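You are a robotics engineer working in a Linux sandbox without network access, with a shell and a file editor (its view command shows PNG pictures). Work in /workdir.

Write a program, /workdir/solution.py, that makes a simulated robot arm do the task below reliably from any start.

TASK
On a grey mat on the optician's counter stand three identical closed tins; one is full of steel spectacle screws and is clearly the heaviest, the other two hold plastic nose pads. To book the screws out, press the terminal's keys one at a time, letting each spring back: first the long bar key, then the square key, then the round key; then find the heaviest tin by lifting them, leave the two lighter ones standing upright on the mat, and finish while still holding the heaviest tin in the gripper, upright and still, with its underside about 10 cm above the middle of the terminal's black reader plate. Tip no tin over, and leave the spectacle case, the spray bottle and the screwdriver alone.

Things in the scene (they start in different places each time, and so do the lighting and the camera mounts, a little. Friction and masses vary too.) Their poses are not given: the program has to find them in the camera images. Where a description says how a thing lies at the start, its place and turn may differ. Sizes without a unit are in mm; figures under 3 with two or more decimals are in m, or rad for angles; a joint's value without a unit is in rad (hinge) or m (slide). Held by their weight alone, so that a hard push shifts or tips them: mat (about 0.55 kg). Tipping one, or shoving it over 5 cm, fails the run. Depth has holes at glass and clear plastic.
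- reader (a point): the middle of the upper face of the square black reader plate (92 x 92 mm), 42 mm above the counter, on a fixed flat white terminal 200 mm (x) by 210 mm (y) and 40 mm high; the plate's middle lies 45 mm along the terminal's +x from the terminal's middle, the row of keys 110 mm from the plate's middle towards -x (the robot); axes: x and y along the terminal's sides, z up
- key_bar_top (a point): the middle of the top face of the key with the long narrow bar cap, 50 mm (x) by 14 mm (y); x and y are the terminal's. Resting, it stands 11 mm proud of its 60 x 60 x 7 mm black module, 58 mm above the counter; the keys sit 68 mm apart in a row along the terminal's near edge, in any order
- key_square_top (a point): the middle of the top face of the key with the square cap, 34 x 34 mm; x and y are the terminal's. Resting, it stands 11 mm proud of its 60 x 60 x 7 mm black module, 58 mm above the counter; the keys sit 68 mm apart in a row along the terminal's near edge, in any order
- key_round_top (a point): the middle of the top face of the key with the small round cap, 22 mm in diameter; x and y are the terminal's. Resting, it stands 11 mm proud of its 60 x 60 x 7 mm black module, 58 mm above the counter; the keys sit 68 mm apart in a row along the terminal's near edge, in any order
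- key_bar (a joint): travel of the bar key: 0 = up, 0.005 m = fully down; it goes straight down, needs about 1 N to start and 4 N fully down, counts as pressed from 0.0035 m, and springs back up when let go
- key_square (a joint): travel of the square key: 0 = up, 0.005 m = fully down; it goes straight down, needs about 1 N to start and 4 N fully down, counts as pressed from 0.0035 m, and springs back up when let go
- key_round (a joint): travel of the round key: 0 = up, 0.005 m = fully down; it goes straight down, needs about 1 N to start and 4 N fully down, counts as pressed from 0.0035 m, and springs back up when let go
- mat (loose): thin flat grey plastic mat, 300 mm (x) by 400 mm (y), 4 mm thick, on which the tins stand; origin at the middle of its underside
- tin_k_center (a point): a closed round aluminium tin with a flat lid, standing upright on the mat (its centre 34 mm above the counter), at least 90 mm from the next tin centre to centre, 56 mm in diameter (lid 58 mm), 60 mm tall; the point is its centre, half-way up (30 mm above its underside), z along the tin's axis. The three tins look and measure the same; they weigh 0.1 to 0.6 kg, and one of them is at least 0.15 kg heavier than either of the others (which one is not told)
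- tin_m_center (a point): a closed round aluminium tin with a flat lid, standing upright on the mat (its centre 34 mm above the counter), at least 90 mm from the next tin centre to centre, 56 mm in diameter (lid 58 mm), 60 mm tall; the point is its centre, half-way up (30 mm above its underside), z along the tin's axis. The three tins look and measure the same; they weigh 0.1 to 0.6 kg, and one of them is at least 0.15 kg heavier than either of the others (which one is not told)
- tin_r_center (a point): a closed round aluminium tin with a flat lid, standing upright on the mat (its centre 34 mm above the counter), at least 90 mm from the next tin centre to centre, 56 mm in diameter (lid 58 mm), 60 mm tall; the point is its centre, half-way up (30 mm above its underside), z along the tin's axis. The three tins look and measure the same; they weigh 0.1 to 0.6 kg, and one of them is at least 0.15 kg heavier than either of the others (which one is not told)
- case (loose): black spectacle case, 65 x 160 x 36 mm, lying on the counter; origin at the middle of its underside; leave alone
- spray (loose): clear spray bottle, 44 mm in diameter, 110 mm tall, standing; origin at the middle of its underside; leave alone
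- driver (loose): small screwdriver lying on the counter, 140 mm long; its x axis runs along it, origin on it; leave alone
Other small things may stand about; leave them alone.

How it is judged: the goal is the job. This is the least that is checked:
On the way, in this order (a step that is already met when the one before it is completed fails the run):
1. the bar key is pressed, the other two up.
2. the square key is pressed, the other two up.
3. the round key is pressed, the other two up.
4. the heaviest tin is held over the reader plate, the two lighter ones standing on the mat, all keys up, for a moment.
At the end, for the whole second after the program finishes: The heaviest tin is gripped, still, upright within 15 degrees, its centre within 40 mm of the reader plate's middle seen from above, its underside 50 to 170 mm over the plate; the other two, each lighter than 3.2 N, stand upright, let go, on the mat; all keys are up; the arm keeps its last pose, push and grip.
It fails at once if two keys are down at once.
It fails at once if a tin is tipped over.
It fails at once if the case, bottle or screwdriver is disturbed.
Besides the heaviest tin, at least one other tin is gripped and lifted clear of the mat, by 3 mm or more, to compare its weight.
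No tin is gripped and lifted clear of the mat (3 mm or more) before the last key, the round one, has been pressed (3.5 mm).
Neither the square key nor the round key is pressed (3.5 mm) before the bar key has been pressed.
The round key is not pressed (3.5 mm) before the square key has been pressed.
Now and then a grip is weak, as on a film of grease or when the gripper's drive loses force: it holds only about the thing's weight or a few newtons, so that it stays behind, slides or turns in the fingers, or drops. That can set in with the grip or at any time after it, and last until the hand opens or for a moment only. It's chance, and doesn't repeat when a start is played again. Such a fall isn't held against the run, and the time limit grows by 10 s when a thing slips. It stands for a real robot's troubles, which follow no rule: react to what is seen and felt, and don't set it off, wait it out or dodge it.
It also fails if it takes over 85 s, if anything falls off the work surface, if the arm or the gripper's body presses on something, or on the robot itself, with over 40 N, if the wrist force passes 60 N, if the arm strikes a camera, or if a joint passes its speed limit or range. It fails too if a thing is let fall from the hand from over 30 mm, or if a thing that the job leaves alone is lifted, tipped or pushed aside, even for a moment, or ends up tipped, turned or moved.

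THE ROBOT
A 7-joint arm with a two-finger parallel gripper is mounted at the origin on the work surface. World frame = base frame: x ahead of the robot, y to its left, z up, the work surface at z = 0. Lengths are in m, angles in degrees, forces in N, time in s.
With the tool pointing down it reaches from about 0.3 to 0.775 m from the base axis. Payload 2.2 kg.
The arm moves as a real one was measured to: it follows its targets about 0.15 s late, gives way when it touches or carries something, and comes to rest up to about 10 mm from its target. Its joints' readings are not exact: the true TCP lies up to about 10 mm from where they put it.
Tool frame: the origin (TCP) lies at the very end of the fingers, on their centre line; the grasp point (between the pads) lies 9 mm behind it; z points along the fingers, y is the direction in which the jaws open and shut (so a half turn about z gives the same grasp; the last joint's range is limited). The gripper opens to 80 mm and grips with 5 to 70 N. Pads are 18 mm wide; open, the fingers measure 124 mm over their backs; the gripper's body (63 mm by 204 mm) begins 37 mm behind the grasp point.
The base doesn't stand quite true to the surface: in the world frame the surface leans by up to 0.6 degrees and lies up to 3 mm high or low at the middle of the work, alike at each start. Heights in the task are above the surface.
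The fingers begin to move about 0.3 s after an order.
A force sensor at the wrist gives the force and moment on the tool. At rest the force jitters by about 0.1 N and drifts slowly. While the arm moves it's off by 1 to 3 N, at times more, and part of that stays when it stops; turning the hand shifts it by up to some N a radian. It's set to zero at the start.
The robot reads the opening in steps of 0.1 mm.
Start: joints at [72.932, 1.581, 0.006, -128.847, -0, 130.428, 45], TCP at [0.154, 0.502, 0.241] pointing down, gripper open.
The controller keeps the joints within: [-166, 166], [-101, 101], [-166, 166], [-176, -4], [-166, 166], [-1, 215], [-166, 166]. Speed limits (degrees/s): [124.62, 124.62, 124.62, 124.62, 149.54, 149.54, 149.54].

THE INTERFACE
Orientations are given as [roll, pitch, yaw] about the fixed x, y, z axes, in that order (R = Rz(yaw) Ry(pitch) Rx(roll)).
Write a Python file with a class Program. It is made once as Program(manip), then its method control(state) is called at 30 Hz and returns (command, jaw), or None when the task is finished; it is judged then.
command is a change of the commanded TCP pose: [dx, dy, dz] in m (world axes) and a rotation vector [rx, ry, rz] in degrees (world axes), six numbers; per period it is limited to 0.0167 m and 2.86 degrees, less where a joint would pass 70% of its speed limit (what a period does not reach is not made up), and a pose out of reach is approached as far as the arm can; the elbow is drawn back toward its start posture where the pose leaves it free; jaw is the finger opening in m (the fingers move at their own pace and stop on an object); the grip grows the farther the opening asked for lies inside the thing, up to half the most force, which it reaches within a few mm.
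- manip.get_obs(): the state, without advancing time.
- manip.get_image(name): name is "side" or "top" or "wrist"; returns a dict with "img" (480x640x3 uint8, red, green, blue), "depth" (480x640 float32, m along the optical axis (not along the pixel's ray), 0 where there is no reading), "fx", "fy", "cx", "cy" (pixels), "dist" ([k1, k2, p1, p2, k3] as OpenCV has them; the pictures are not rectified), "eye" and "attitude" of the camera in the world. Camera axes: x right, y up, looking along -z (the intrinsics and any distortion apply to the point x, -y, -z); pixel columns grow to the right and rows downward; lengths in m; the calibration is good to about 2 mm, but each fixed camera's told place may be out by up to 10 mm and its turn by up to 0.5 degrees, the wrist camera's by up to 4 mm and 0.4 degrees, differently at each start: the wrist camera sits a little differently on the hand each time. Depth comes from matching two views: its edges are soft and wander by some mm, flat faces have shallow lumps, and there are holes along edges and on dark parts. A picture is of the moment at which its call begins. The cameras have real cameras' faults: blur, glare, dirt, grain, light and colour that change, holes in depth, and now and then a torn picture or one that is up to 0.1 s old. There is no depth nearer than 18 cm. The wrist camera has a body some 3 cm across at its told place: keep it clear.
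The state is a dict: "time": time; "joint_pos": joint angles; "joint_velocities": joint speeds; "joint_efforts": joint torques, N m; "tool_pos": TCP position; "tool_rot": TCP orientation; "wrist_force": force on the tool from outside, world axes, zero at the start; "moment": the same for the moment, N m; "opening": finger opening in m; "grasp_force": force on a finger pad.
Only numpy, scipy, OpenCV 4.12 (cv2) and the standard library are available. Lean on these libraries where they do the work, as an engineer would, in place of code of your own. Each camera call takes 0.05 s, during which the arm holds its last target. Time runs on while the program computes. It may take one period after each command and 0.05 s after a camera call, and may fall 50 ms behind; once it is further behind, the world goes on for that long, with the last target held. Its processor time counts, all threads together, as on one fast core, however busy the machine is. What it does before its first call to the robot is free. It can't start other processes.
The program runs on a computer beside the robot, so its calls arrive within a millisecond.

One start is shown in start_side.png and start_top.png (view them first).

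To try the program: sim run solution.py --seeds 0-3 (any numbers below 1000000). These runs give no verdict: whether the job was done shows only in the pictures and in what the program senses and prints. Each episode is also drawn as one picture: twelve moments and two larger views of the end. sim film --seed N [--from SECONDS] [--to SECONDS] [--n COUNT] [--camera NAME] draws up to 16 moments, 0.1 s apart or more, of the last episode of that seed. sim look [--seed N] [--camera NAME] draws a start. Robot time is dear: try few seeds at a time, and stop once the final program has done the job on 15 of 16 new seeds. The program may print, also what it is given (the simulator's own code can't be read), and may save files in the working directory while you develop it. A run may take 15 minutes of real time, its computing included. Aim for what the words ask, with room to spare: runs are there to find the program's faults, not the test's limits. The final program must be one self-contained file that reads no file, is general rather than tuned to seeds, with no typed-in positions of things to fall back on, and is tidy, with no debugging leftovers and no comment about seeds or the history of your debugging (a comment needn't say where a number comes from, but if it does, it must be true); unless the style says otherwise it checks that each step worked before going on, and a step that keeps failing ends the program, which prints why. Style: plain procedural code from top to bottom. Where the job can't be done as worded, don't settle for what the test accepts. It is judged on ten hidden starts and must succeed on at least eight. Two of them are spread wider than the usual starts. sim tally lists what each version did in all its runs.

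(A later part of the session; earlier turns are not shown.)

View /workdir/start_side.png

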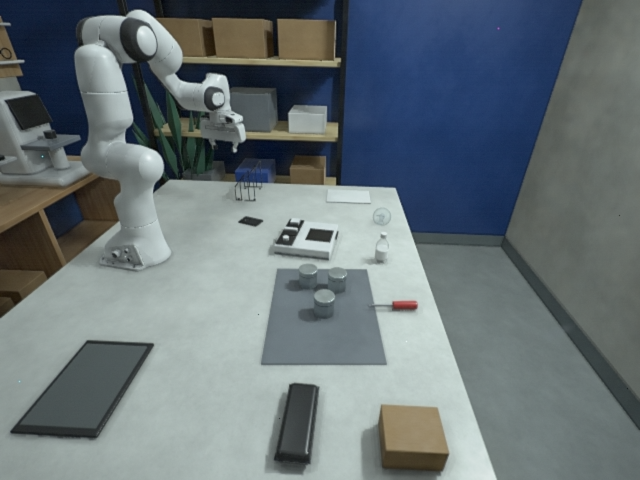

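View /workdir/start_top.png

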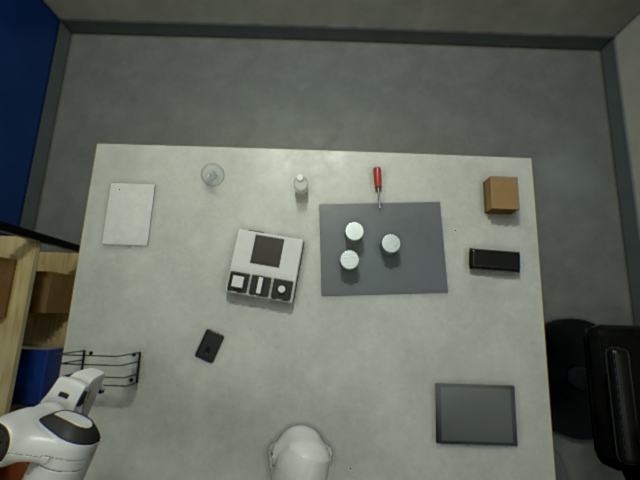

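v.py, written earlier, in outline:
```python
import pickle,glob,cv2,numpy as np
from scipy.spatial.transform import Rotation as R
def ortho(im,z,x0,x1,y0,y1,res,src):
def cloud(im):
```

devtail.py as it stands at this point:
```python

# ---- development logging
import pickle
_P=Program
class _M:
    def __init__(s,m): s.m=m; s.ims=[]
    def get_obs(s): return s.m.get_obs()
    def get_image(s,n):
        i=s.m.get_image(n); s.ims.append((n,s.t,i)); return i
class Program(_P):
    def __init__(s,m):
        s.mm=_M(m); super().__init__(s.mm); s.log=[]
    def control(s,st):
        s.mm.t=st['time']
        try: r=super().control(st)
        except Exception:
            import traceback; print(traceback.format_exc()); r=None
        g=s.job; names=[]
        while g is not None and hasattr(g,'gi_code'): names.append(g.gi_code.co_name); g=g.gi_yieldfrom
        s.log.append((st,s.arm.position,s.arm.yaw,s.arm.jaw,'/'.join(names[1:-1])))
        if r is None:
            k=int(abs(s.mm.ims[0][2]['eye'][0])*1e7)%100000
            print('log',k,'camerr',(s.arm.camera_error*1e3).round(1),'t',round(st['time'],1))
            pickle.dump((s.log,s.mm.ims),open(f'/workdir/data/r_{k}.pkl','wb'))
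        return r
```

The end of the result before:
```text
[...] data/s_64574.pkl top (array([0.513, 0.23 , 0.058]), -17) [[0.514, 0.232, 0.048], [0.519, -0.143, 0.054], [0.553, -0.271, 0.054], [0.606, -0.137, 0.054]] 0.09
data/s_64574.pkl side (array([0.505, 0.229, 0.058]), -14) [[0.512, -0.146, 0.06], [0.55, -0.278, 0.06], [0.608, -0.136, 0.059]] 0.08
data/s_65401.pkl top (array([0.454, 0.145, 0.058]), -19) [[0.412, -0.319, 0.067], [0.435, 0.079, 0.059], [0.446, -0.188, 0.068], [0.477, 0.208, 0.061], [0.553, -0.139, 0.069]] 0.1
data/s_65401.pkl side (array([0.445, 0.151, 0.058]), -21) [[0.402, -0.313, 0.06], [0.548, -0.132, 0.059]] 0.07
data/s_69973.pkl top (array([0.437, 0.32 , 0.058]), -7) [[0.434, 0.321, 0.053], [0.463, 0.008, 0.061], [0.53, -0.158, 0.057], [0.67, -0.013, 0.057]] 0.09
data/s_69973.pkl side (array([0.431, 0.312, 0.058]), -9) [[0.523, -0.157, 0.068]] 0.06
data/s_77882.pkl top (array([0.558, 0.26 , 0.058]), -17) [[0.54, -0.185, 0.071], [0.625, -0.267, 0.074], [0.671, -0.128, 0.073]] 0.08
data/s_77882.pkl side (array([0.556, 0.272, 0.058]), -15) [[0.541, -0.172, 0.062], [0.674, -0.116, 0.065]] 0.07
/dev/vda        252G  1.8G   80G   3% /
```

```bash
cd /workdir; cat solution.py devtail.py > dev.py; sim run dev.py --seeds 0-2
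```

```text
seed 0: ran (60.83 s, 0.25 s of it while the program computed)
  peaks (forces smoothed over 0.04 s; joint_speed as a share of its limit): {'wrist_N': 20.12, 'joint_speed': 0.57}
  printed:
    pressed the bar key with 16.8 N
    pressed the square key with 9.4 N
    pressed the round key with 14.5 N
    the tin at [ 0.551 -0.146] weighs 2.18 N
    the tin at [ 0.44  -0.195] weighs 1.80 N
    the tin at [ 0.406 -0.326] weighs 4.47 N
    holding the heaviest tin over the reader plate
    log 65401 camerr [-3.2 -1.2] t 59.1
seed 1: ran (74.28 s, 0.15 s of it while the program computed)
  peaks (forces smoothed over 0.04 s; joint_speed as a share of its limit): {'wrist_N': 10.89, 'joint_speed': 0.66}
  printed:
    pressed the bar key with 9.2 N
    pressed the square key with 10.3 N
    pressed the round key with 9.6 N
    the tin at [ 0.512 -0.066] weighs 1.64 N
    the tin at [ 0.643 -0.085] weighs 5.50 N
    the tin at [ 0.628 -0.201] weighs 1.69 N
    holding the heaviest tin over the reader plate
    log 30848 camerr [-3.1  2.1] t 72.6
seed 2: ran (73.22 s, 0.22 s of it while the program computed)
  peaks (forces smoothed over 0.04 s; joint_speed as a share of its limit): {'wrist_N': 13.38, 'joint_speed': 0.56}
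  printed:
    pressed the bar key with 8.7 N
    pressed the square key with 8.6 N
    pressed the round key with 11.0 N
    the tin at [ 0.668 -0.133] weighs 4.99 N
    the tin at [ 0.537 -0.19 ] weighs 2.29 N
    the tin at [ 0.62  -0.274] weighs 1.73 N
    holding the heaviest tin over the reader plate
    log 77882 camerr [-4.2 -1.5] t 71.5
seed 0 drawn, picture: /workdir/pics/film_13_0.png
seed 1 drawn, picture: /workdir/pics/film_13_1.png
seed 2 drawn, picture: /workdir/pics/film_13_2.png
3 run
```

View /workdir/pics/film_13_1.png

```bash
cd /workdir; cat > pl.py <<'E'
import sys,pickle,cv2,numpy as np
log,ims=pickle.load(open(f'data/r_{sys.argv[1]}.pkl','rb'))
a,b=map(float,sys.argv[2:4]); log=[l for l in log if a<=l[0]['time']<=b]
t=np.array([l[0]['time'] for l in log]); g=lambda k:np.array([l[0][k] for l in log])
ref=np.array([l[1] for l in log]); r=g('tool_rot')
rows=[('z',np.c_[g('tool_pos')[:,2],ref[:,2]]*1e3),('err',np.clip((g('tool_pos')-ref)*1e3,-10,10)),('tilt',np.c_[r[:,0]%360-180,r[:,1]]),('F',np.clip(g('wrist_force'),-8,12)),('M',np.clip(g('moment'),-.3,.3)),('open,grasp',np.c_[g('opening')*1e3,g('grasp_force')])]
W,H=1900,220;out=[]
X=((t-t[0])/(t[-1]-t[0])*(W-60)+50)
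for n,y in rows:
    im=np.full((H,W,3),255,'u1');lo,hi=y.min(),y.max();Y=lambda v:(H-10-(v-lo)/(hi-lo)*(H-20))
    for v in np.linspace(lo,hi,5): cv2.line(im,(50,int(Y(v))),(W,int(Y(v))),(220,)*3);cv2.putText(im,f'{v:.2f}',(0,int(Y(v))+4),0,.4,(0,0,0))
    for s in range(int(t[0])+1,int(t[-1])+1):
        x=int(np.interp(s,t,X));cv2.line(im,(x,0),(x,H),(230,)*3);cv2.putText(im,str(s),(x,H-2),0,.35,(0,0,0))
    for c,col in zip(y.T,[(0,0,255),(0,160,0),(255,0,0)]): cv2.polylines(im,[np.c_[X,Y(c)].astype('i4')],False,col)
    cv2.putText(im,n,(60,20),0,.6,(0,0,0));out.append(im)
cv2.imwrite('a.png',np.vstack(out))
if len(sys.argv)>4:
    p=None
    for l in log:
        if l[4]!=p: p=l[4];print(round(l[0]['time'],1),'/'.join(p.split('/')[-2:]),end='; ')
E
python3 pl.py 30848 0 50 1
cat > v3.py <<'E'
from v import *
import sys
rows=[]
for k in sys.argv[1:]:
    log,ims=pickle.load(open(f'data/r_{k}.pkl','rb'))
    w=[i for n,t,i in ims if n=='wrist'][-1]; s=ims[-1][2]
    z=cloud(s)[...,2];h=cv2.applyColorMap(np.clip(z/.25*255,0,255).astype('u1'),cv2.COLORMAP_JET); h[s['depth']==0]=0
    c=lambda a:cv2.resize(a[130:290,250:370],None,fx=3,fy=3)
    rows.append(np.hstack([w['img'][...,::-1],hcol(w),c(s['img'][...,::-1]),c(h)]))
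cv2.imwrite('b.png',np.vstack(rows))
E
python3 v3.py 65401 30848 77882
```

View /workdir/a.png

View /workdir/b.png

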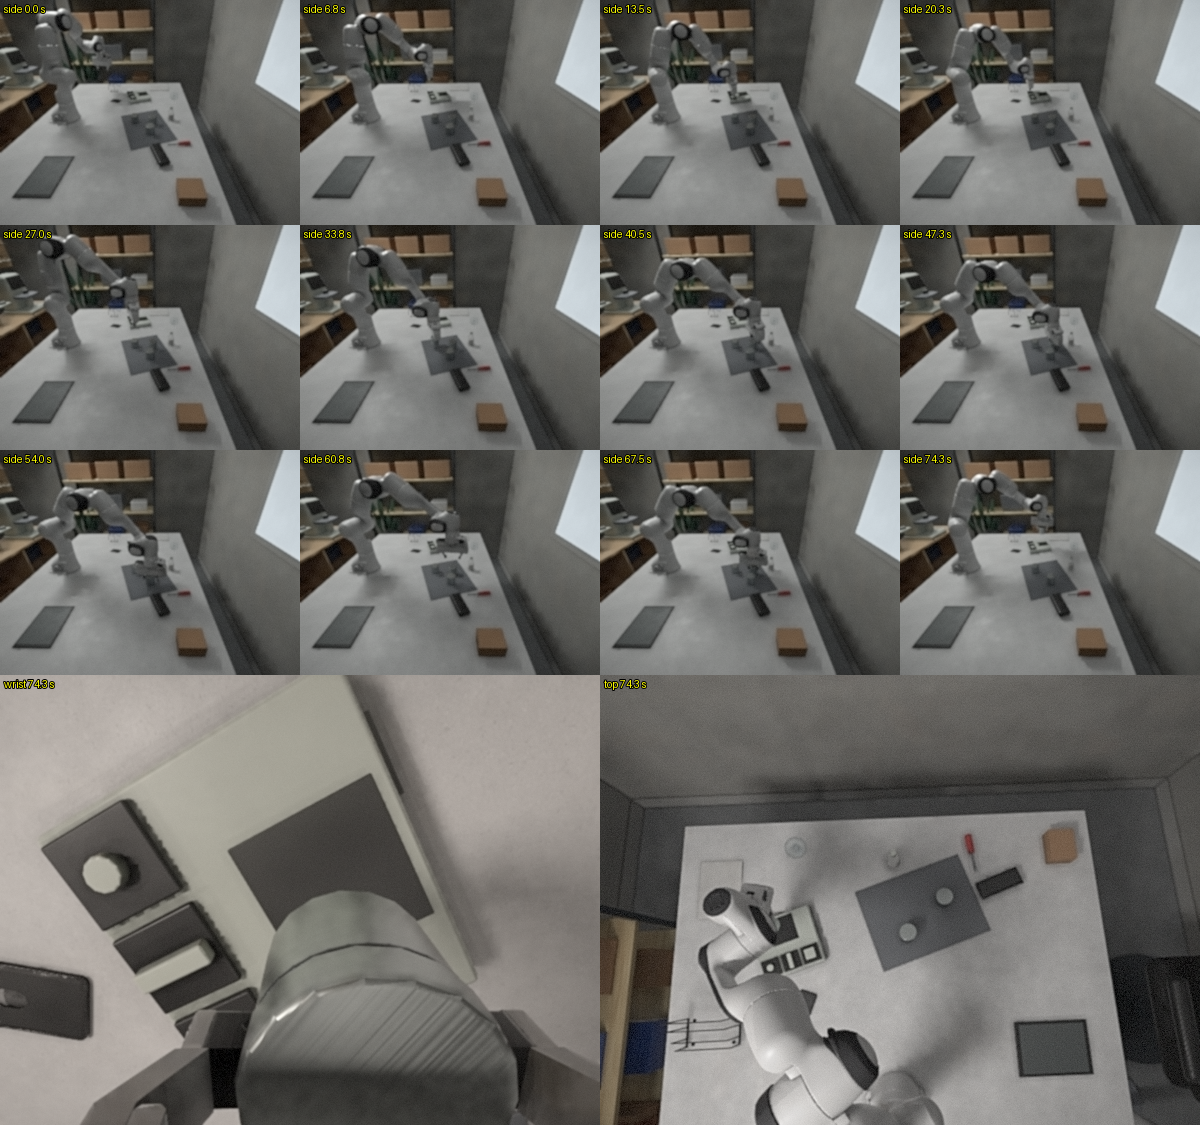

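```text
0.0 look_down_on/move; 1.9 look_down_on/settle; 2.7 look_down_on/rest; 2.9 look_down_on/move; 5.0 look_down_on/settle; 5.2 look_down_on/rest; 5.3 set_jaw/rest; 6.8 press_key/move; 7.9 press_key/settle; 9.1 press_key/rest; 9.3 press_key/lower_until; 11.2 press_key/rest; 11.4 press_key/move; 12.1 press_key/rest; 12.2 press_key/move; 13.0 press_key/settle; 14.2 press_key/rest; 14.4 press_key/lower_until; 16.1 press_key/rest; 16.3 press_key/move; 17.0 press_key/rest; 17.1 press_key/move; 18.3 press_key/settle; 19.5 press_key/rest; 19.7 press_key/lower_until; 21.6 press_key/rest; 21.8 press_key/move; 22.5 press_key/rest; 22.6 look_down_on/move; 23.4 look_down_on/settle; 24.1 look_down_on/rest; 24.3 look_down_on/move; 26.4 look_down_on/settle; 27.2 look_down_on/rest; 27.4 lift_tin/move; 28.4 lift_tin/settle; 29.6 lift_tin/move; 30.3 lift_tin/settle; 31.5 lift_tin/rest; 31.8 set_jaw/rest; 32.5 lift_tin/move; 33.3 lift_tin/rest; 34.0 set_down/lower_until; 35.4 set_jaw/rest; 36.2 let_go/move; 37.0 look_down_on/move; 37.9 look_down_on/settle; 39.1 look_down_on/rest; 39.3 lift_tin/move; 40.2 lift_tin/settle; 41.0 lift_tin/move; 41.8 lift_tin/settle; 43.0 lift_tin/rest; 43.2 set_jaw/rest; 44.0 lift_tin/move; 44.7 lift_tin/rest; 45.4 set_down/lower_until; 47.0 set_jaw/rest; 47.8 let_go/move; 48.5 look_down_on/move; 49.7 look_down_on/settle;
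```

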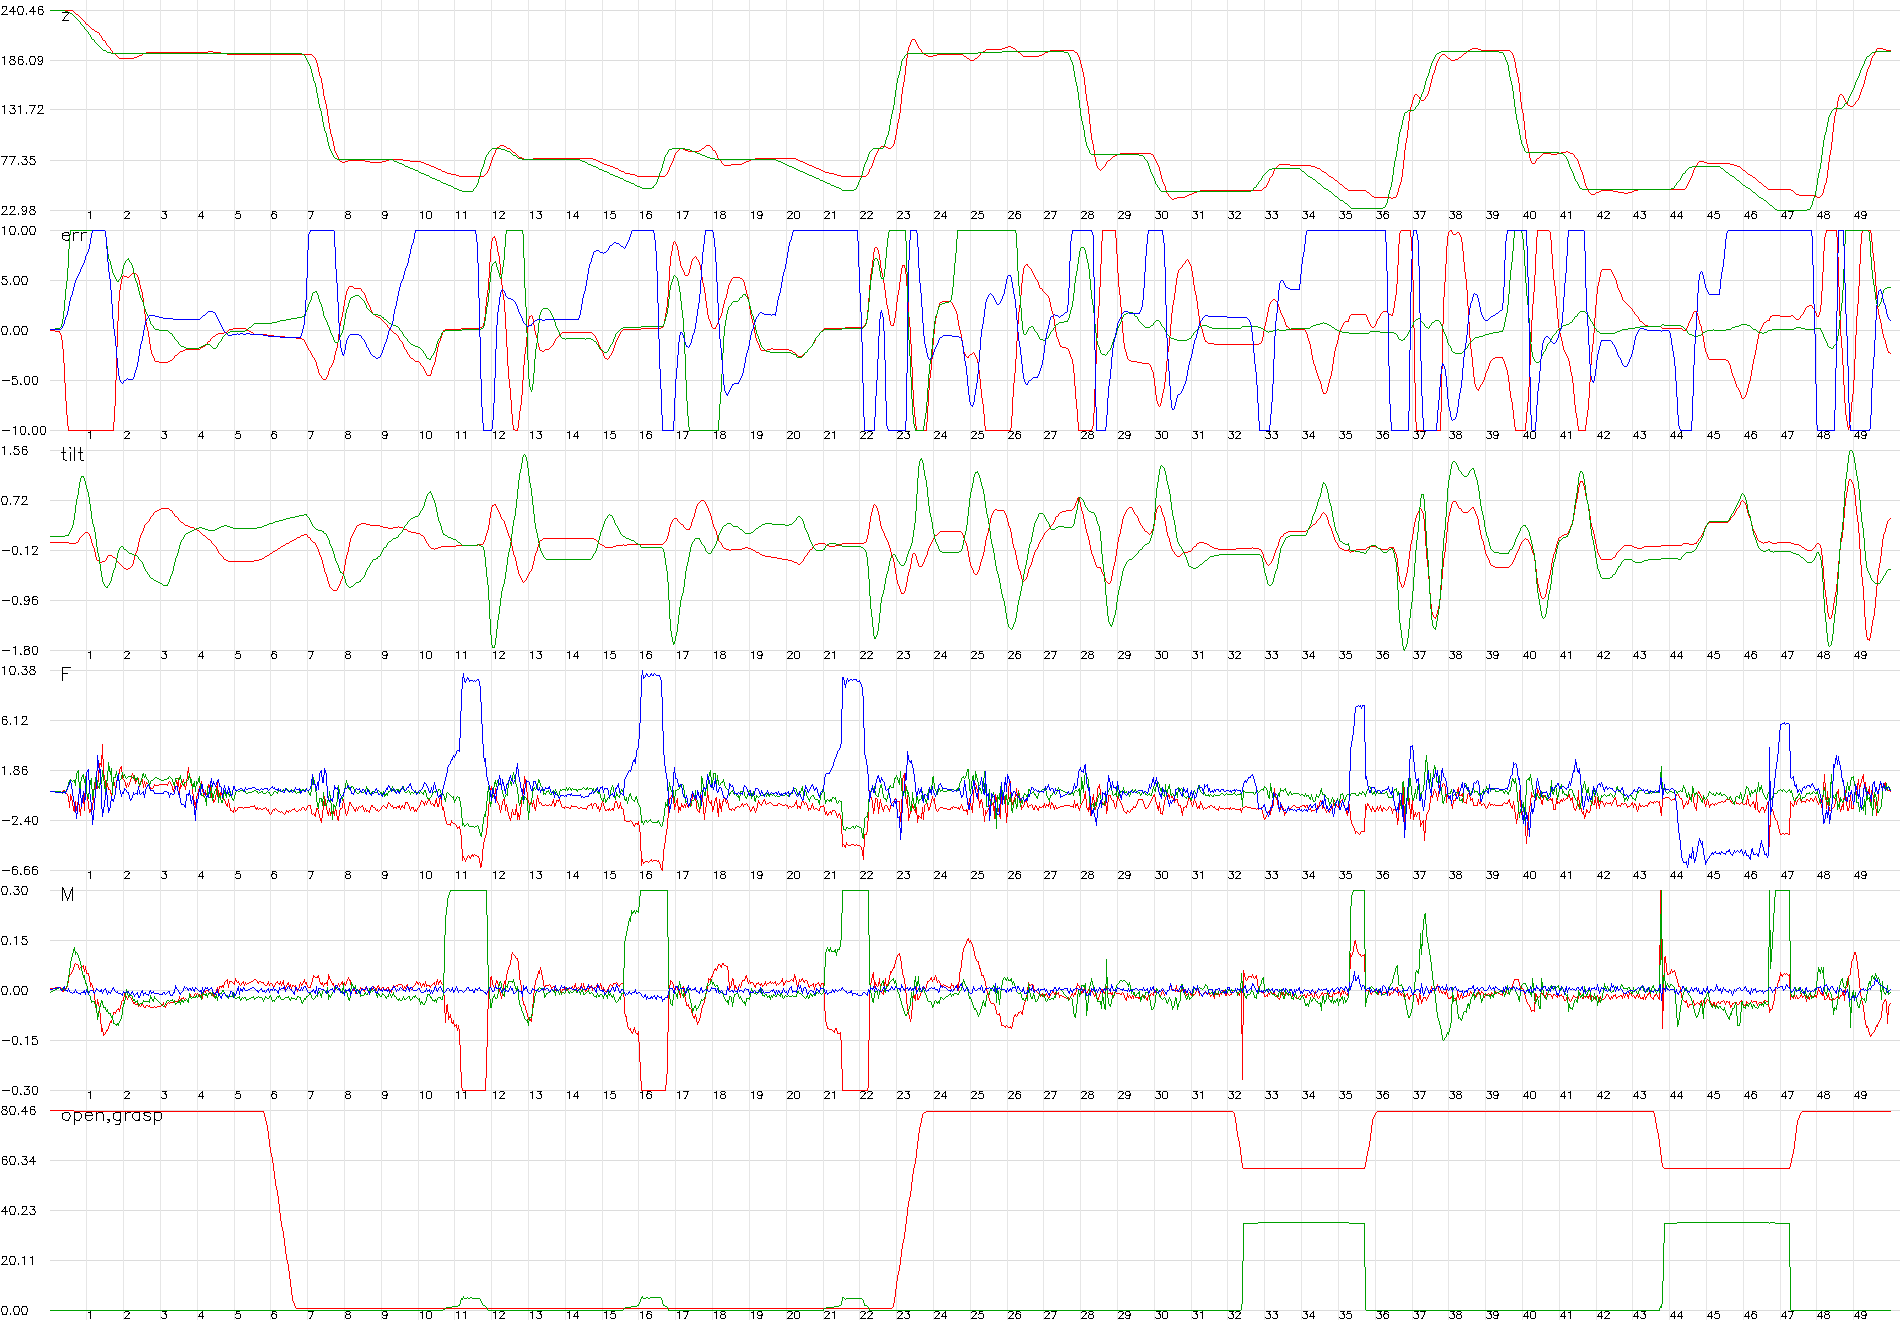

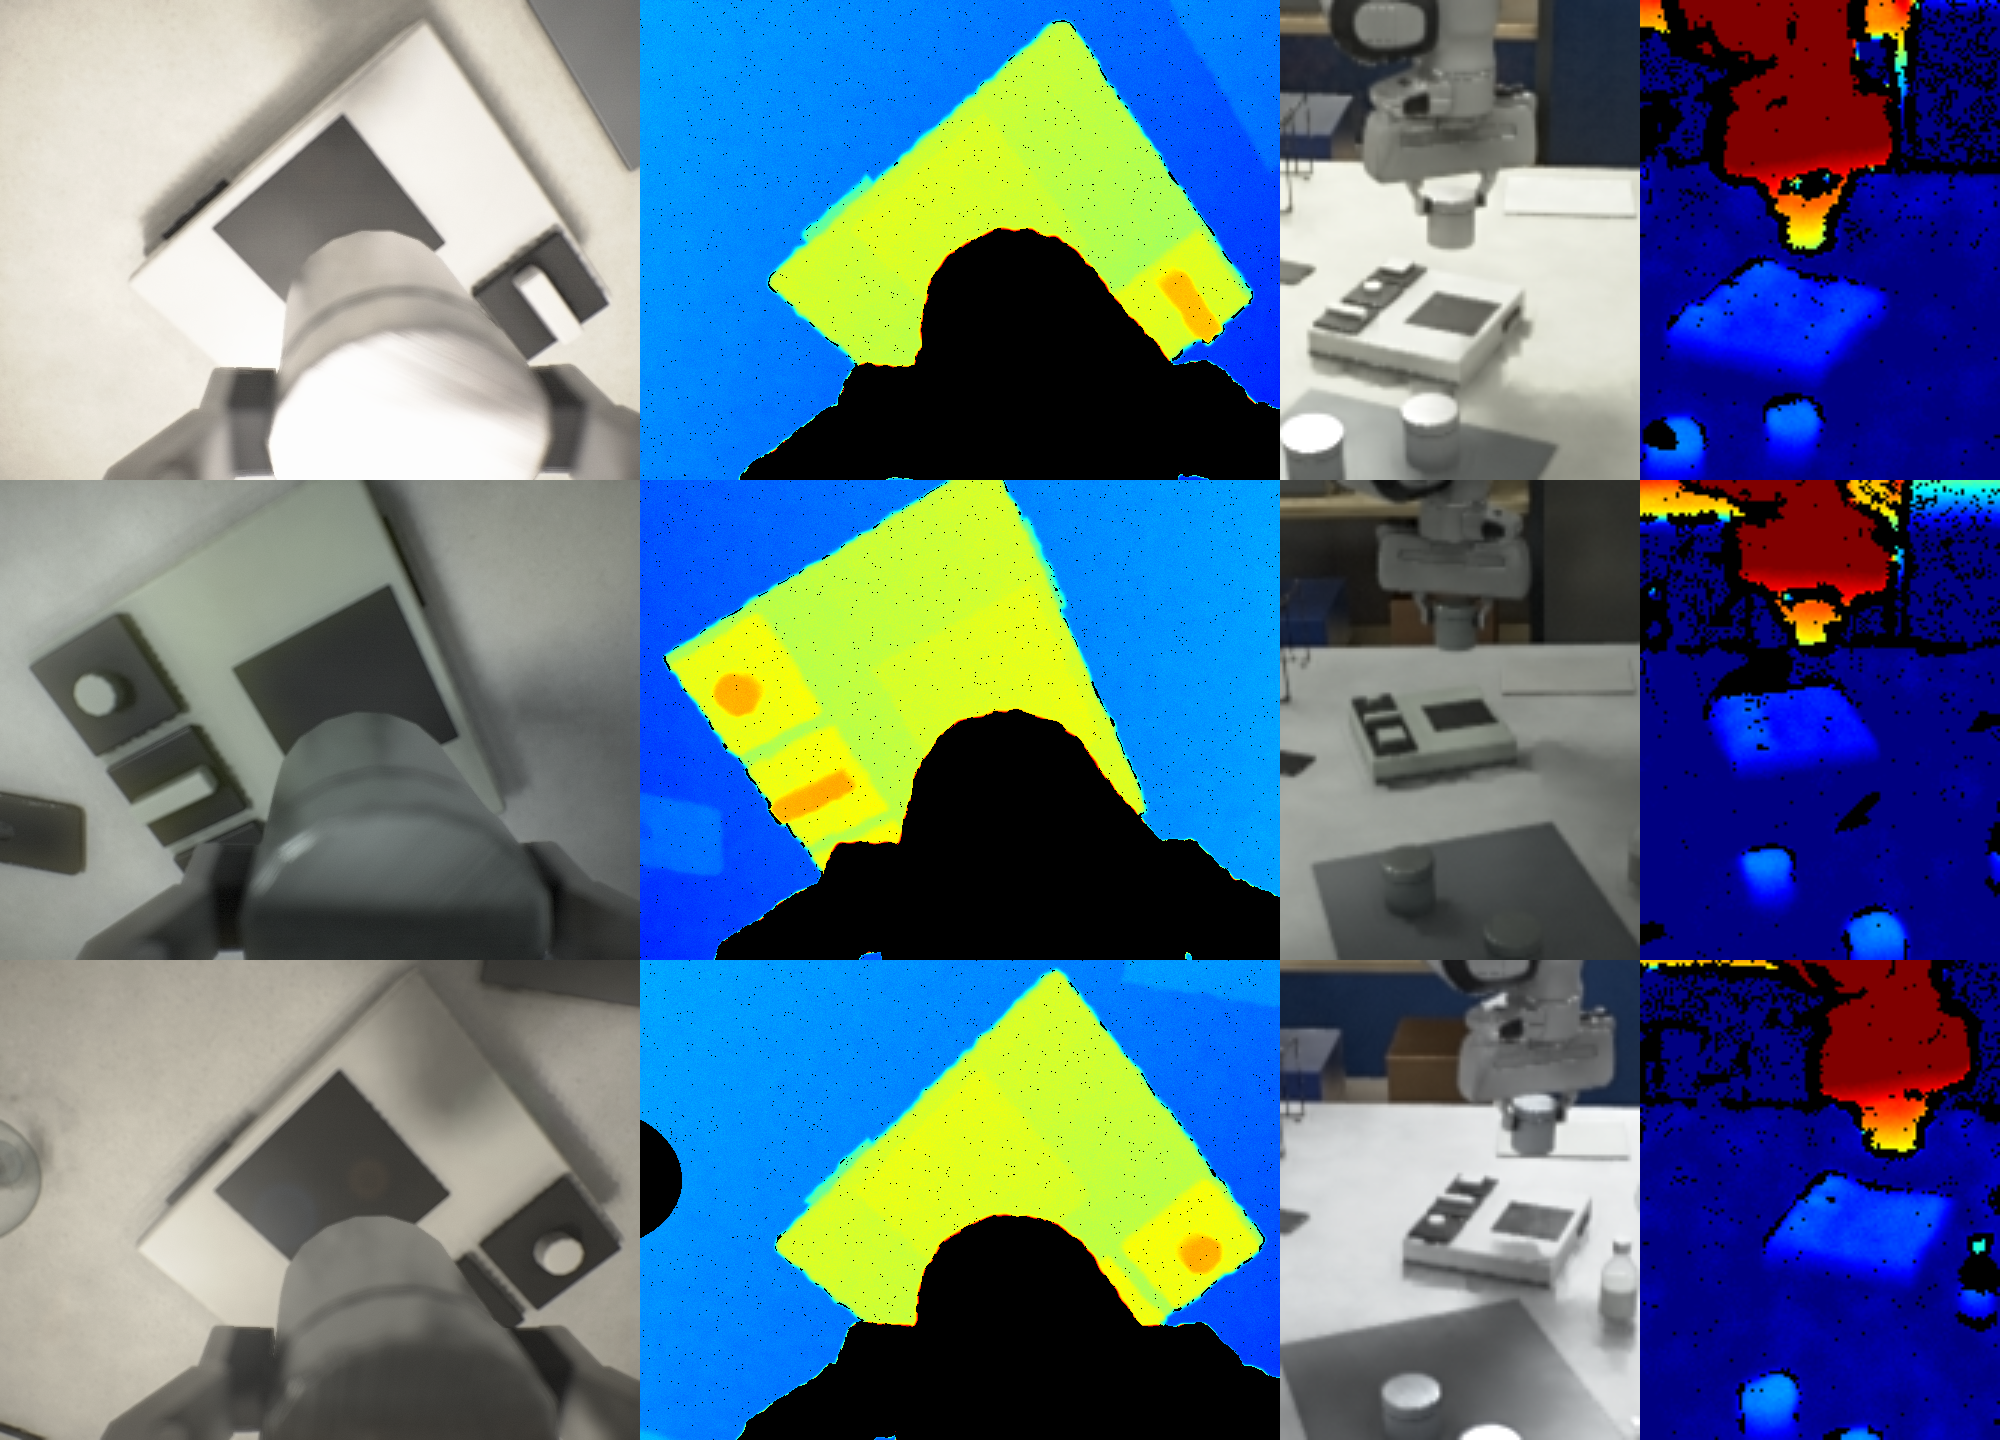

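```bash
cd /workdir; cat > fit.py <<'E'
import pickle,glob,numpy as np
from scipy.spatial.transform import Rotation as R
from scipy.optimize import least_squares
DH=[(0,.333,0),(0,0,-90),(0,.316,90),(.0825,0,90),(-.0825,.384,-90),(0,0,90),(.088,0,90)]
def fk(q):
    T=np.eye(4);Z=[];O=[]
    for (a,d,al),t in zip(DH,q):
        ca,sa,c,s=np.cos(np.radians(al)),np.sin(np.radians(al)),np.cos(t),np.sin(t)
        T=T@np.array([[c,-s,0,a],[s*ca,c*ca,-sa,-d*sa],[s*sa,c*sa,ca,d*ca],[0,0,0,1]]);Z.append(T[:3,2]);O.append(T[:3,3])
    p=T[:3,3]+T[:3,2]*.2194;Z=np.array(Z)
    return p,T[:3,:3]@RZ,np.r_[np.cross(Z,p-np.array(O)).T,Z.T]
RZ=R.from_euler('z',-45,degrees=True).as_matrix()
def joint(u,q0,p):
    dl,w,z,d=p;t=np.arange(len(u));u=np.interp(np.arange(len(u)*3)/3-dl*30,t,u);q=q0;v=0;o=[];h=1/90
    for x in u:
        o.append(q);v=v+h*w*w*(x-q);f=h*w*w*d;v=(v-max(-f,min(f,v)))/(1+h*2*z*w);q+=h*v
    return np.array(o[::3])
if __name__=='__main__':
  for f in glob.glob('data/r_*'):
    log,_=pickle.load(open(f,'rb'))
    Q=np.radians([l[0]['joint_pos'] for l in log]);print(fk(Q[0])[0]-log[0][0]['tool_pos'])
    q=np.radians([72.932,1.581,.006,-128.847,0,130.428,45]);p,Rm,_=fk(q);U=[]
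    G=[(log[0][0]['tool_pos'],log[0][0]['tool_rot'][2])]+[(l[1],l[2]) for l in log]
    for i,l in enumerate(log):
        st=l[0];dp,dy=G[max(0,i-4)]
        e=np.r_[dp-st['tool_pos'],(R.from_euler('xyz',[180,0,dy],degrees=True)*R.from_euler('xyz',st['tool_rot'],degrees=True).inv()).as_rotvec()]
        tr=np.ones(6)
        if l[4].endswith('rest'):tr*=0
        if l[4].endswith('until') or (l[4].endswith('press_key/move') and np.allclose(G[i][0][:2],G[i+1][0][:2],atol=1e-12,rtol=0)):tr[2]=0
        c=np.r_[G[i+1][0]-G[i][0],0,0,np.radians(G[i+1][1]-G[i][1])]+3.5/30*tr*e
        p=p+c[:3];Rm=R.from_rotvec(c[3:]).as_matrix()@Rm
        for _ in range(2):
            a,b,J=fk(q);q=q+np.linalg.solve(np.r_[J,[[0,0,1,0,0,0,0]]],np.r_[p-a,R.from_matrix(Rm@b.T).as_rotvec(),Q[min(i+6,len(Q)-1),2]-q[2]])
        U.append(q)
    U=np.array(U)
    for j in range(7):
        r=least_squares(lambda p:joint(U[:,j],Q[0,j],p[:4])+p[4]-Q[:,j],[.06,20,1,.005,0],bounds=([0,3,.2,0,-.02],[.3,80,5,.05,.02]),x_scale=[.05,10,1,.005,.005],diff_step=1e-2)
        print(j,r.x.round(4).tolist(),np.std(r.fun).round(4))
E
python3 fit.py
```

```text
[-1.18121157e-07 -3.84857586e-07 -1.99999595e-04]
0 [0.1032, 19.289, 0.5105, 0.0016, -0.0001] 0.0018
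1 [0.0978, 11.5088, 0.5733, 0.0198, -0.0005] 0.0081
2 [0.1807, 80.0, 0.762, 0.0, 0.0] 0.0001
3 [0.1249, 75.5839, 5.0, 0.0149, -0.0062] 0.0089
4 [0.0087, 25.2376, 3.5523, 0.018, -0.01] 0.009
5 [0.1387, 15.7283, 0.4725, 0.0251, 0.0021] 0.0102
6 [0.0775, 22.382, 1.58, 0.0214, -0.0096] 0.0077
[-1.19175019e-07 -3.85984538e-07 -1.99999592e-04]
0 [0.0695, 13.2679, 0.5414, 0.0014, 0.0002] 0.0019
1 [0.0702, 9.514, 0.5506, 0.0203, -0.0006] 0.0065
2 [0.1809, 80.0, 0.759, 0.0, 0.0] 0.0001
3 [0.1451, 53.1782, 2.8929, 0.0132, -0.0038] 0.0069
4 [0.0442, 21.6894, 2.7897, 0.0191, -0.0055] 0.0089
5 [0.1385, 14.5847, 0.3595, 0.0237, 0.003] 0.0081
6 [0.0055, 8.2201, 0.8236, 0.0238, -0.0031] 0.0167
[-1.19211572e-07 -3.86610049e-07 -1.99999591e-04]
0 [0.0728, 13.877, 0.4978, 0.0022, 0.0] 0.0025
1 [0.0774, 9.4242, 0.536, 0.0208, 0.0011] 0.0068
2 [0.1808, 80.0, 0.7633, 0.0, 0.0] 0.0001
3 [0.1447, 38.8777, 2.0557, 0.0098, -0.0032] 0.007
4 [0.0458, 78.0712, 4.6439, 0.03, -0.008] 0.0109
5 [0.1158, 12.9486, 0.4548, 0.0284, 0.0005] 0.0081
6 [0.0002, 8.3142, 0.7944, 0.0346, -0.0123] 0.0105
```

```bash
cd /workdir; python3 - <<'E'
s=open('fit.py').read().split("    for j in range(7):")[0].replace("glob.glob('data/r_*')","['data/r_30848.pkl']")
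exec(s)
import cv2
out=[]
for j in (0,1,3,4,5):
    im=np.full((300,1900,3),255,'u1');sl=slice(800,1450)
    u=U[:,j];q=Q[:,j];e=np.roll(u,4)-q
    for y,c in(((u[sl]-u[sl].mean())/np.ptp(u[sl])*260,(0,160,0)),((q[sl]-u[sl].mean())/np.ptp(u[sl])*260,(0,0,255)),(e[sl]*3000,(255,0,0)),(e[sl]*0,(0,0,0))):
        cv2.polylines(im,[np.c_[np.linspace(0,1900,len(y)),150-y].astype('i4')],False,c)
    out.append(im);print(j,np.ptp(u[sl]))
cv2.imwrite('a.png',np.vstack(out))
E
```

View /workdir/a.png

```text
[-1.19175019e-07 -3.85984538e-07 -1.99999592e-04]
0 0.42220220971103406
1 0.7052438280988196
3 0.6062853379612911
4 0.16598363736866234
5 0.6120155907112244
```

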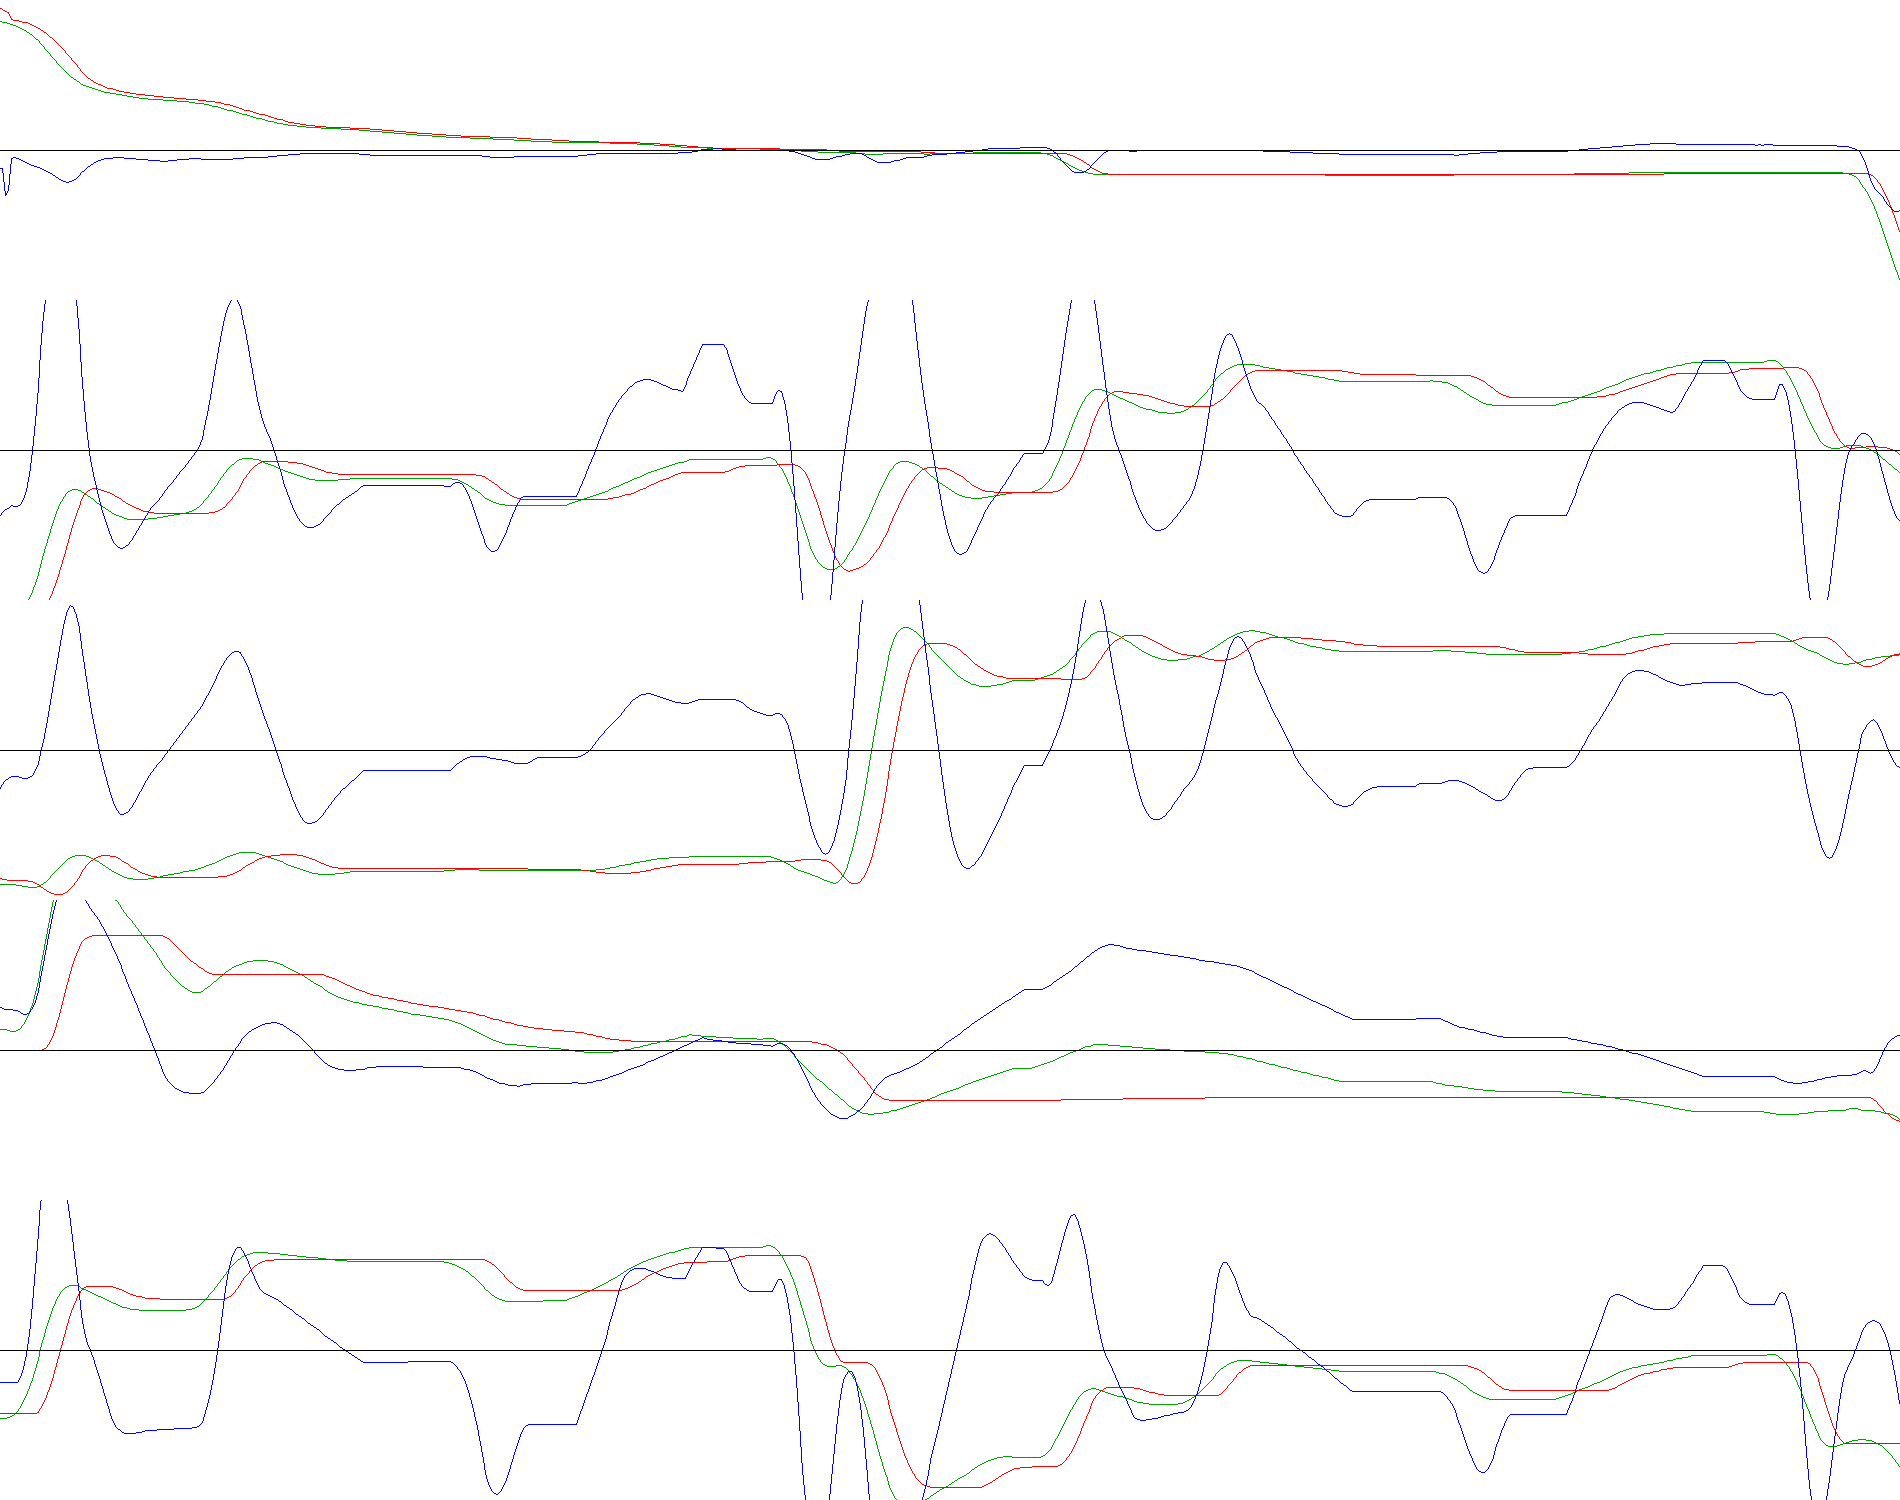

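```bash
cd /workdir; cat > tune.py <<'E'
from fit import *
import itertools
log,_=pickle.load(open('data/r_30848.pkl','rb'))
Js=[fk(np.radians(log[i][0]['joint_pos']))[2][[0,2,4]][:,[1,3,5]] for i in (900,1250)]
def traj(slow):
    P=[np.zeros(3)];W=[0]
    for d,T,hold in[((.1,0),1,10),((0,-.12),1,0),((0,-.04),.8,25),((0,.025),.8,20),((0,-.025),.8,15),((0,.08),.7,0),((-.08,.08),1,15),((0,-.12),1.1,20)]:
        u=np.linspace(0,1,int(T*30*slow)+1)[1:];s=P[-1]
        P+=[s+np.r_[d,0]*x for x in u**3*(10-15*u+6*u*u)];W+=[0]*len(u);P+=[P[-1]]*hold;W+=[i>5 for i in range(hold)]
    return np.array(P),np.array(W,bool)
def sim(J,P,lag,kp,ki,kd):
    w=np.array([10,25,15]);z=np.array([.55,1.5,.45]);d=np.array([.019,.012,.025]);dl=[7,10,12]
    Ji=np.linalg.inv(J);q=np.zeros(3);v=q*0;I=q*0;U=[q]*15;o=[];h=1/90;pe=0
    for i,p in enumerate(P):
        x=J@q;o.append(x);e=P[max(0,i-lag)]-x;I=I+ki/30*e;u=Ji@(p+I+kp*e+kd*30*(e-pe));pe=e
        for _ in range(3):
            U.append(u);t=np.array([U[-dl[j]][j] for j in range(3)]);v=v+h*w*w*(t-q);f=h*w*w*d;v=(v-np.clip(v,-f,f))/(1+h*2*z*w);q=q+h*v
    return np.array(o)
P,W=traj(1);res=[]
for a in itertools.product((5,6,7,8),(0,.3,.6,1),(1.5,2.5,3.5),(0,.05,.1)):
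    e=np.vstack([(sim(J,P,*a)-P)[W][:,:2] for J in Js])*1e3;res.append((round(np.sqrt((e**2).sum(1).mean()),2),abs(e).max().round(1),a))
res.sort()
for r in res[:12]+[r for r in res if r[2][3]==0][:5]+[r for r in res if r[2]==(5,0,3.5,0)]:print(*r)
for f in glob.glob('data/r_*'):
    log,_=pickle.load(open(f,'rb'));seg=[]
    for l in log:
        if l[4]=='press_key/lower_until':seg.append((l[0]['tool_pos'][2],l[0]['wrist_force'][2],l[1][2]))
        elif seg:
            s=np.array(seg);print(round((s[0,2]-.0114-s[-1,0])*1e3,1),' '.join(f'{(a-s[-1,0])*1e3:.1f}:{b:.1f}' for a,b,_ in s[-22:]));seg=[]
E
python3 tune.py
```

```text
2.17 5.5 (6, 0.3, 3.5, 0.1)
2.25 3.6 (6, 1, 2.5, 0.05)
2.26 5.6 (5, 1, 2.5, 0.05)
2.31 4.7 (6, 1, 3.5, 0.05)
2.36 3.2 (6, 1, 1.5, 0)
2.42 4.5 (6, 1, 1.5, 0.05)
2.42 5.0 (6, 0.6, 3.5, 0.1)
2.48 4.1 (6, 0.6, 2.5, 0.05)
2.52 6.4 (5, 1, 3.5, 0.05)
2.58 4.3 (6, 0.6, 3.5, 0.05)
2.6 4.4 (7, 1, 1.5, 0)
2.61 5.8 (5, 1, 1.5, 0.05)
2.36 3.2 (6, 1, 1.5, 0)
2.6 4.4 (7, 1, 1.5, 0)
2.62 5.3 (6, 1, 3.5, 0)
2.83 4.5 (6, 1, 2.5, 0)
3.09 4.9 (7, 1, 2.5, 0)
7.19 10.6 (5, 0, 3.5, 0)
5.1 9.1:0.3 8.5:0.2 7.9:0.2 7.3:0.5 6.7:-0.0 6.1:-0.0 5.6:0.3 5.0:1.7 4.5:1.7 4.0:1.9 3.6:1.8 3.3:2.2 3.0:2.7 2.7:2.5 2.4:3.1 2.1:3.2 1.7:3.0 1.3:3.2 0.9:3.9 0.5:4.0 0.0:7.9 0.0:8.3
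4.8 8.3:0.2 7.8:0.3 7.3:0.5 6.8:0.3 6.2:0.5 5.5:0.5 4.9:1.4 4.3:1.8 3.8:2.0 3.4:2.6 3.1:2.7 2.8:2.7 2.6:2.8 2.3:2.7 2.1:3.0 1.8:3.3 1.5:3.4 1.1:3.4 0.7:3.8 0.3:4.2 -0.0:9.4 0.0:7.9
5.8 8.5:0.2 8.1:-0.1 7.6:0.3 7.1:-0.0 6.7:0.1 6.3:0.3 5.8:0.1 5.3:1.1 4.9:1.6 4.4:1.9 4.0:1.8 3.6:2.3 3.2:2.3 2.8:2.6 2.4:2.9 1.9:2.8 1.5:3.1 1.0:3.5 0.6:3.6 0.2:5.1 0.0:9.3 0.0:10.0
6.2 9.5:0.1 8.9:-0.2 8.3:-0.5 7.6:-0.3 6.9:-0.6 6.2:0.0 5.4:0.3 4.7:1.2 4.1:1.3 3.7:1.9 3.3:2.2 3.0:2.4 2.8:2.8 2.6:2.8 2.3:3.1 2.0:3.0 1.7:3.3 1.3:3.5 0.9:3.6 0.5:3.4 0.1:8.1 0.0:9.5
6.8 8.8:0.3 8.2:0.7 7.5:-0.0 6.8:-0.1 6.1:-0.1 5.4:-0.3 4.7:0.9 4.2:1.2 3.8:1.3 3.5:1.6 3.2:1.8 3.0:1.7 2.7:2.0 2.4:2.4 2.1:2.8 1.8:2.4 1.4:3.4 1.0:3.7 0.5:3.7 0.1:6.6 0.0:9.6 0.0:10.4
6.3 8.2:-0.3 7.7:-0.5 7.1:-0.1 6.5:0.0 5.9:0.1 5.3:1.0 4.7:1.5 4.2:1.5 3.8:1.6 3.5:1.5 3.3:1.7 3.0:2.0 2.8:2.1 2.5:2.7 2.2:2.8 1.8:3.0 1.4:3.4 1.0:3.7 0.6:3.8 0.2:4.4 -0.0:9.8 0.0:9.8
6.4 10.1:-0.5 9.6:0.0 9.1:-0.5 8.5:-0.7 7.9:-0.4 7.3:-0.0 6.7:-0.1 6.0:-0.5 5.4:0.2 4.8:0.6 4.3:0.7 3.8:0.8 3.3:1.4 2.9:1.8 2.5:2.5 2.1:2.9 1.7:3.8 1.2:3.5 0.8:3.8 0.3:4.0 0.0:13.7 0.0:13.4
6.9 8.3:-0.2 7.6:-0.2 7.0:0.0 6.4:0.2 5.7:-0.1 5.1:0.9 4.7:1.2 4.3:1.4 4.0:1.4 3.7:1.9 3.4:2.0 3.2:1.9 2.9:2.3 2.6:2.6 2.2:3.3 1.8:3.3 1.4:4.0 1.0:3.7 0.6:3.8 0.2:3.7 0.0:10.0 0.0:9.6
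6.6 8.9:0.3 8.4:0.1 7.9:0.2 7.5:0.5 7.0:0.4 6.5:0.3 6.0:-0.3 5.4:0.4 4.9:1.6 4.5:1.8 4.1:1.8 3.8:1.9 3.4:1.7 3.0:2.4 2.6:2.1 2.2:2.4 1.7:2.5 1.2:2.9 0.7:3.1 0.2:4.5 0.0:13.0 0.0:12.5
```

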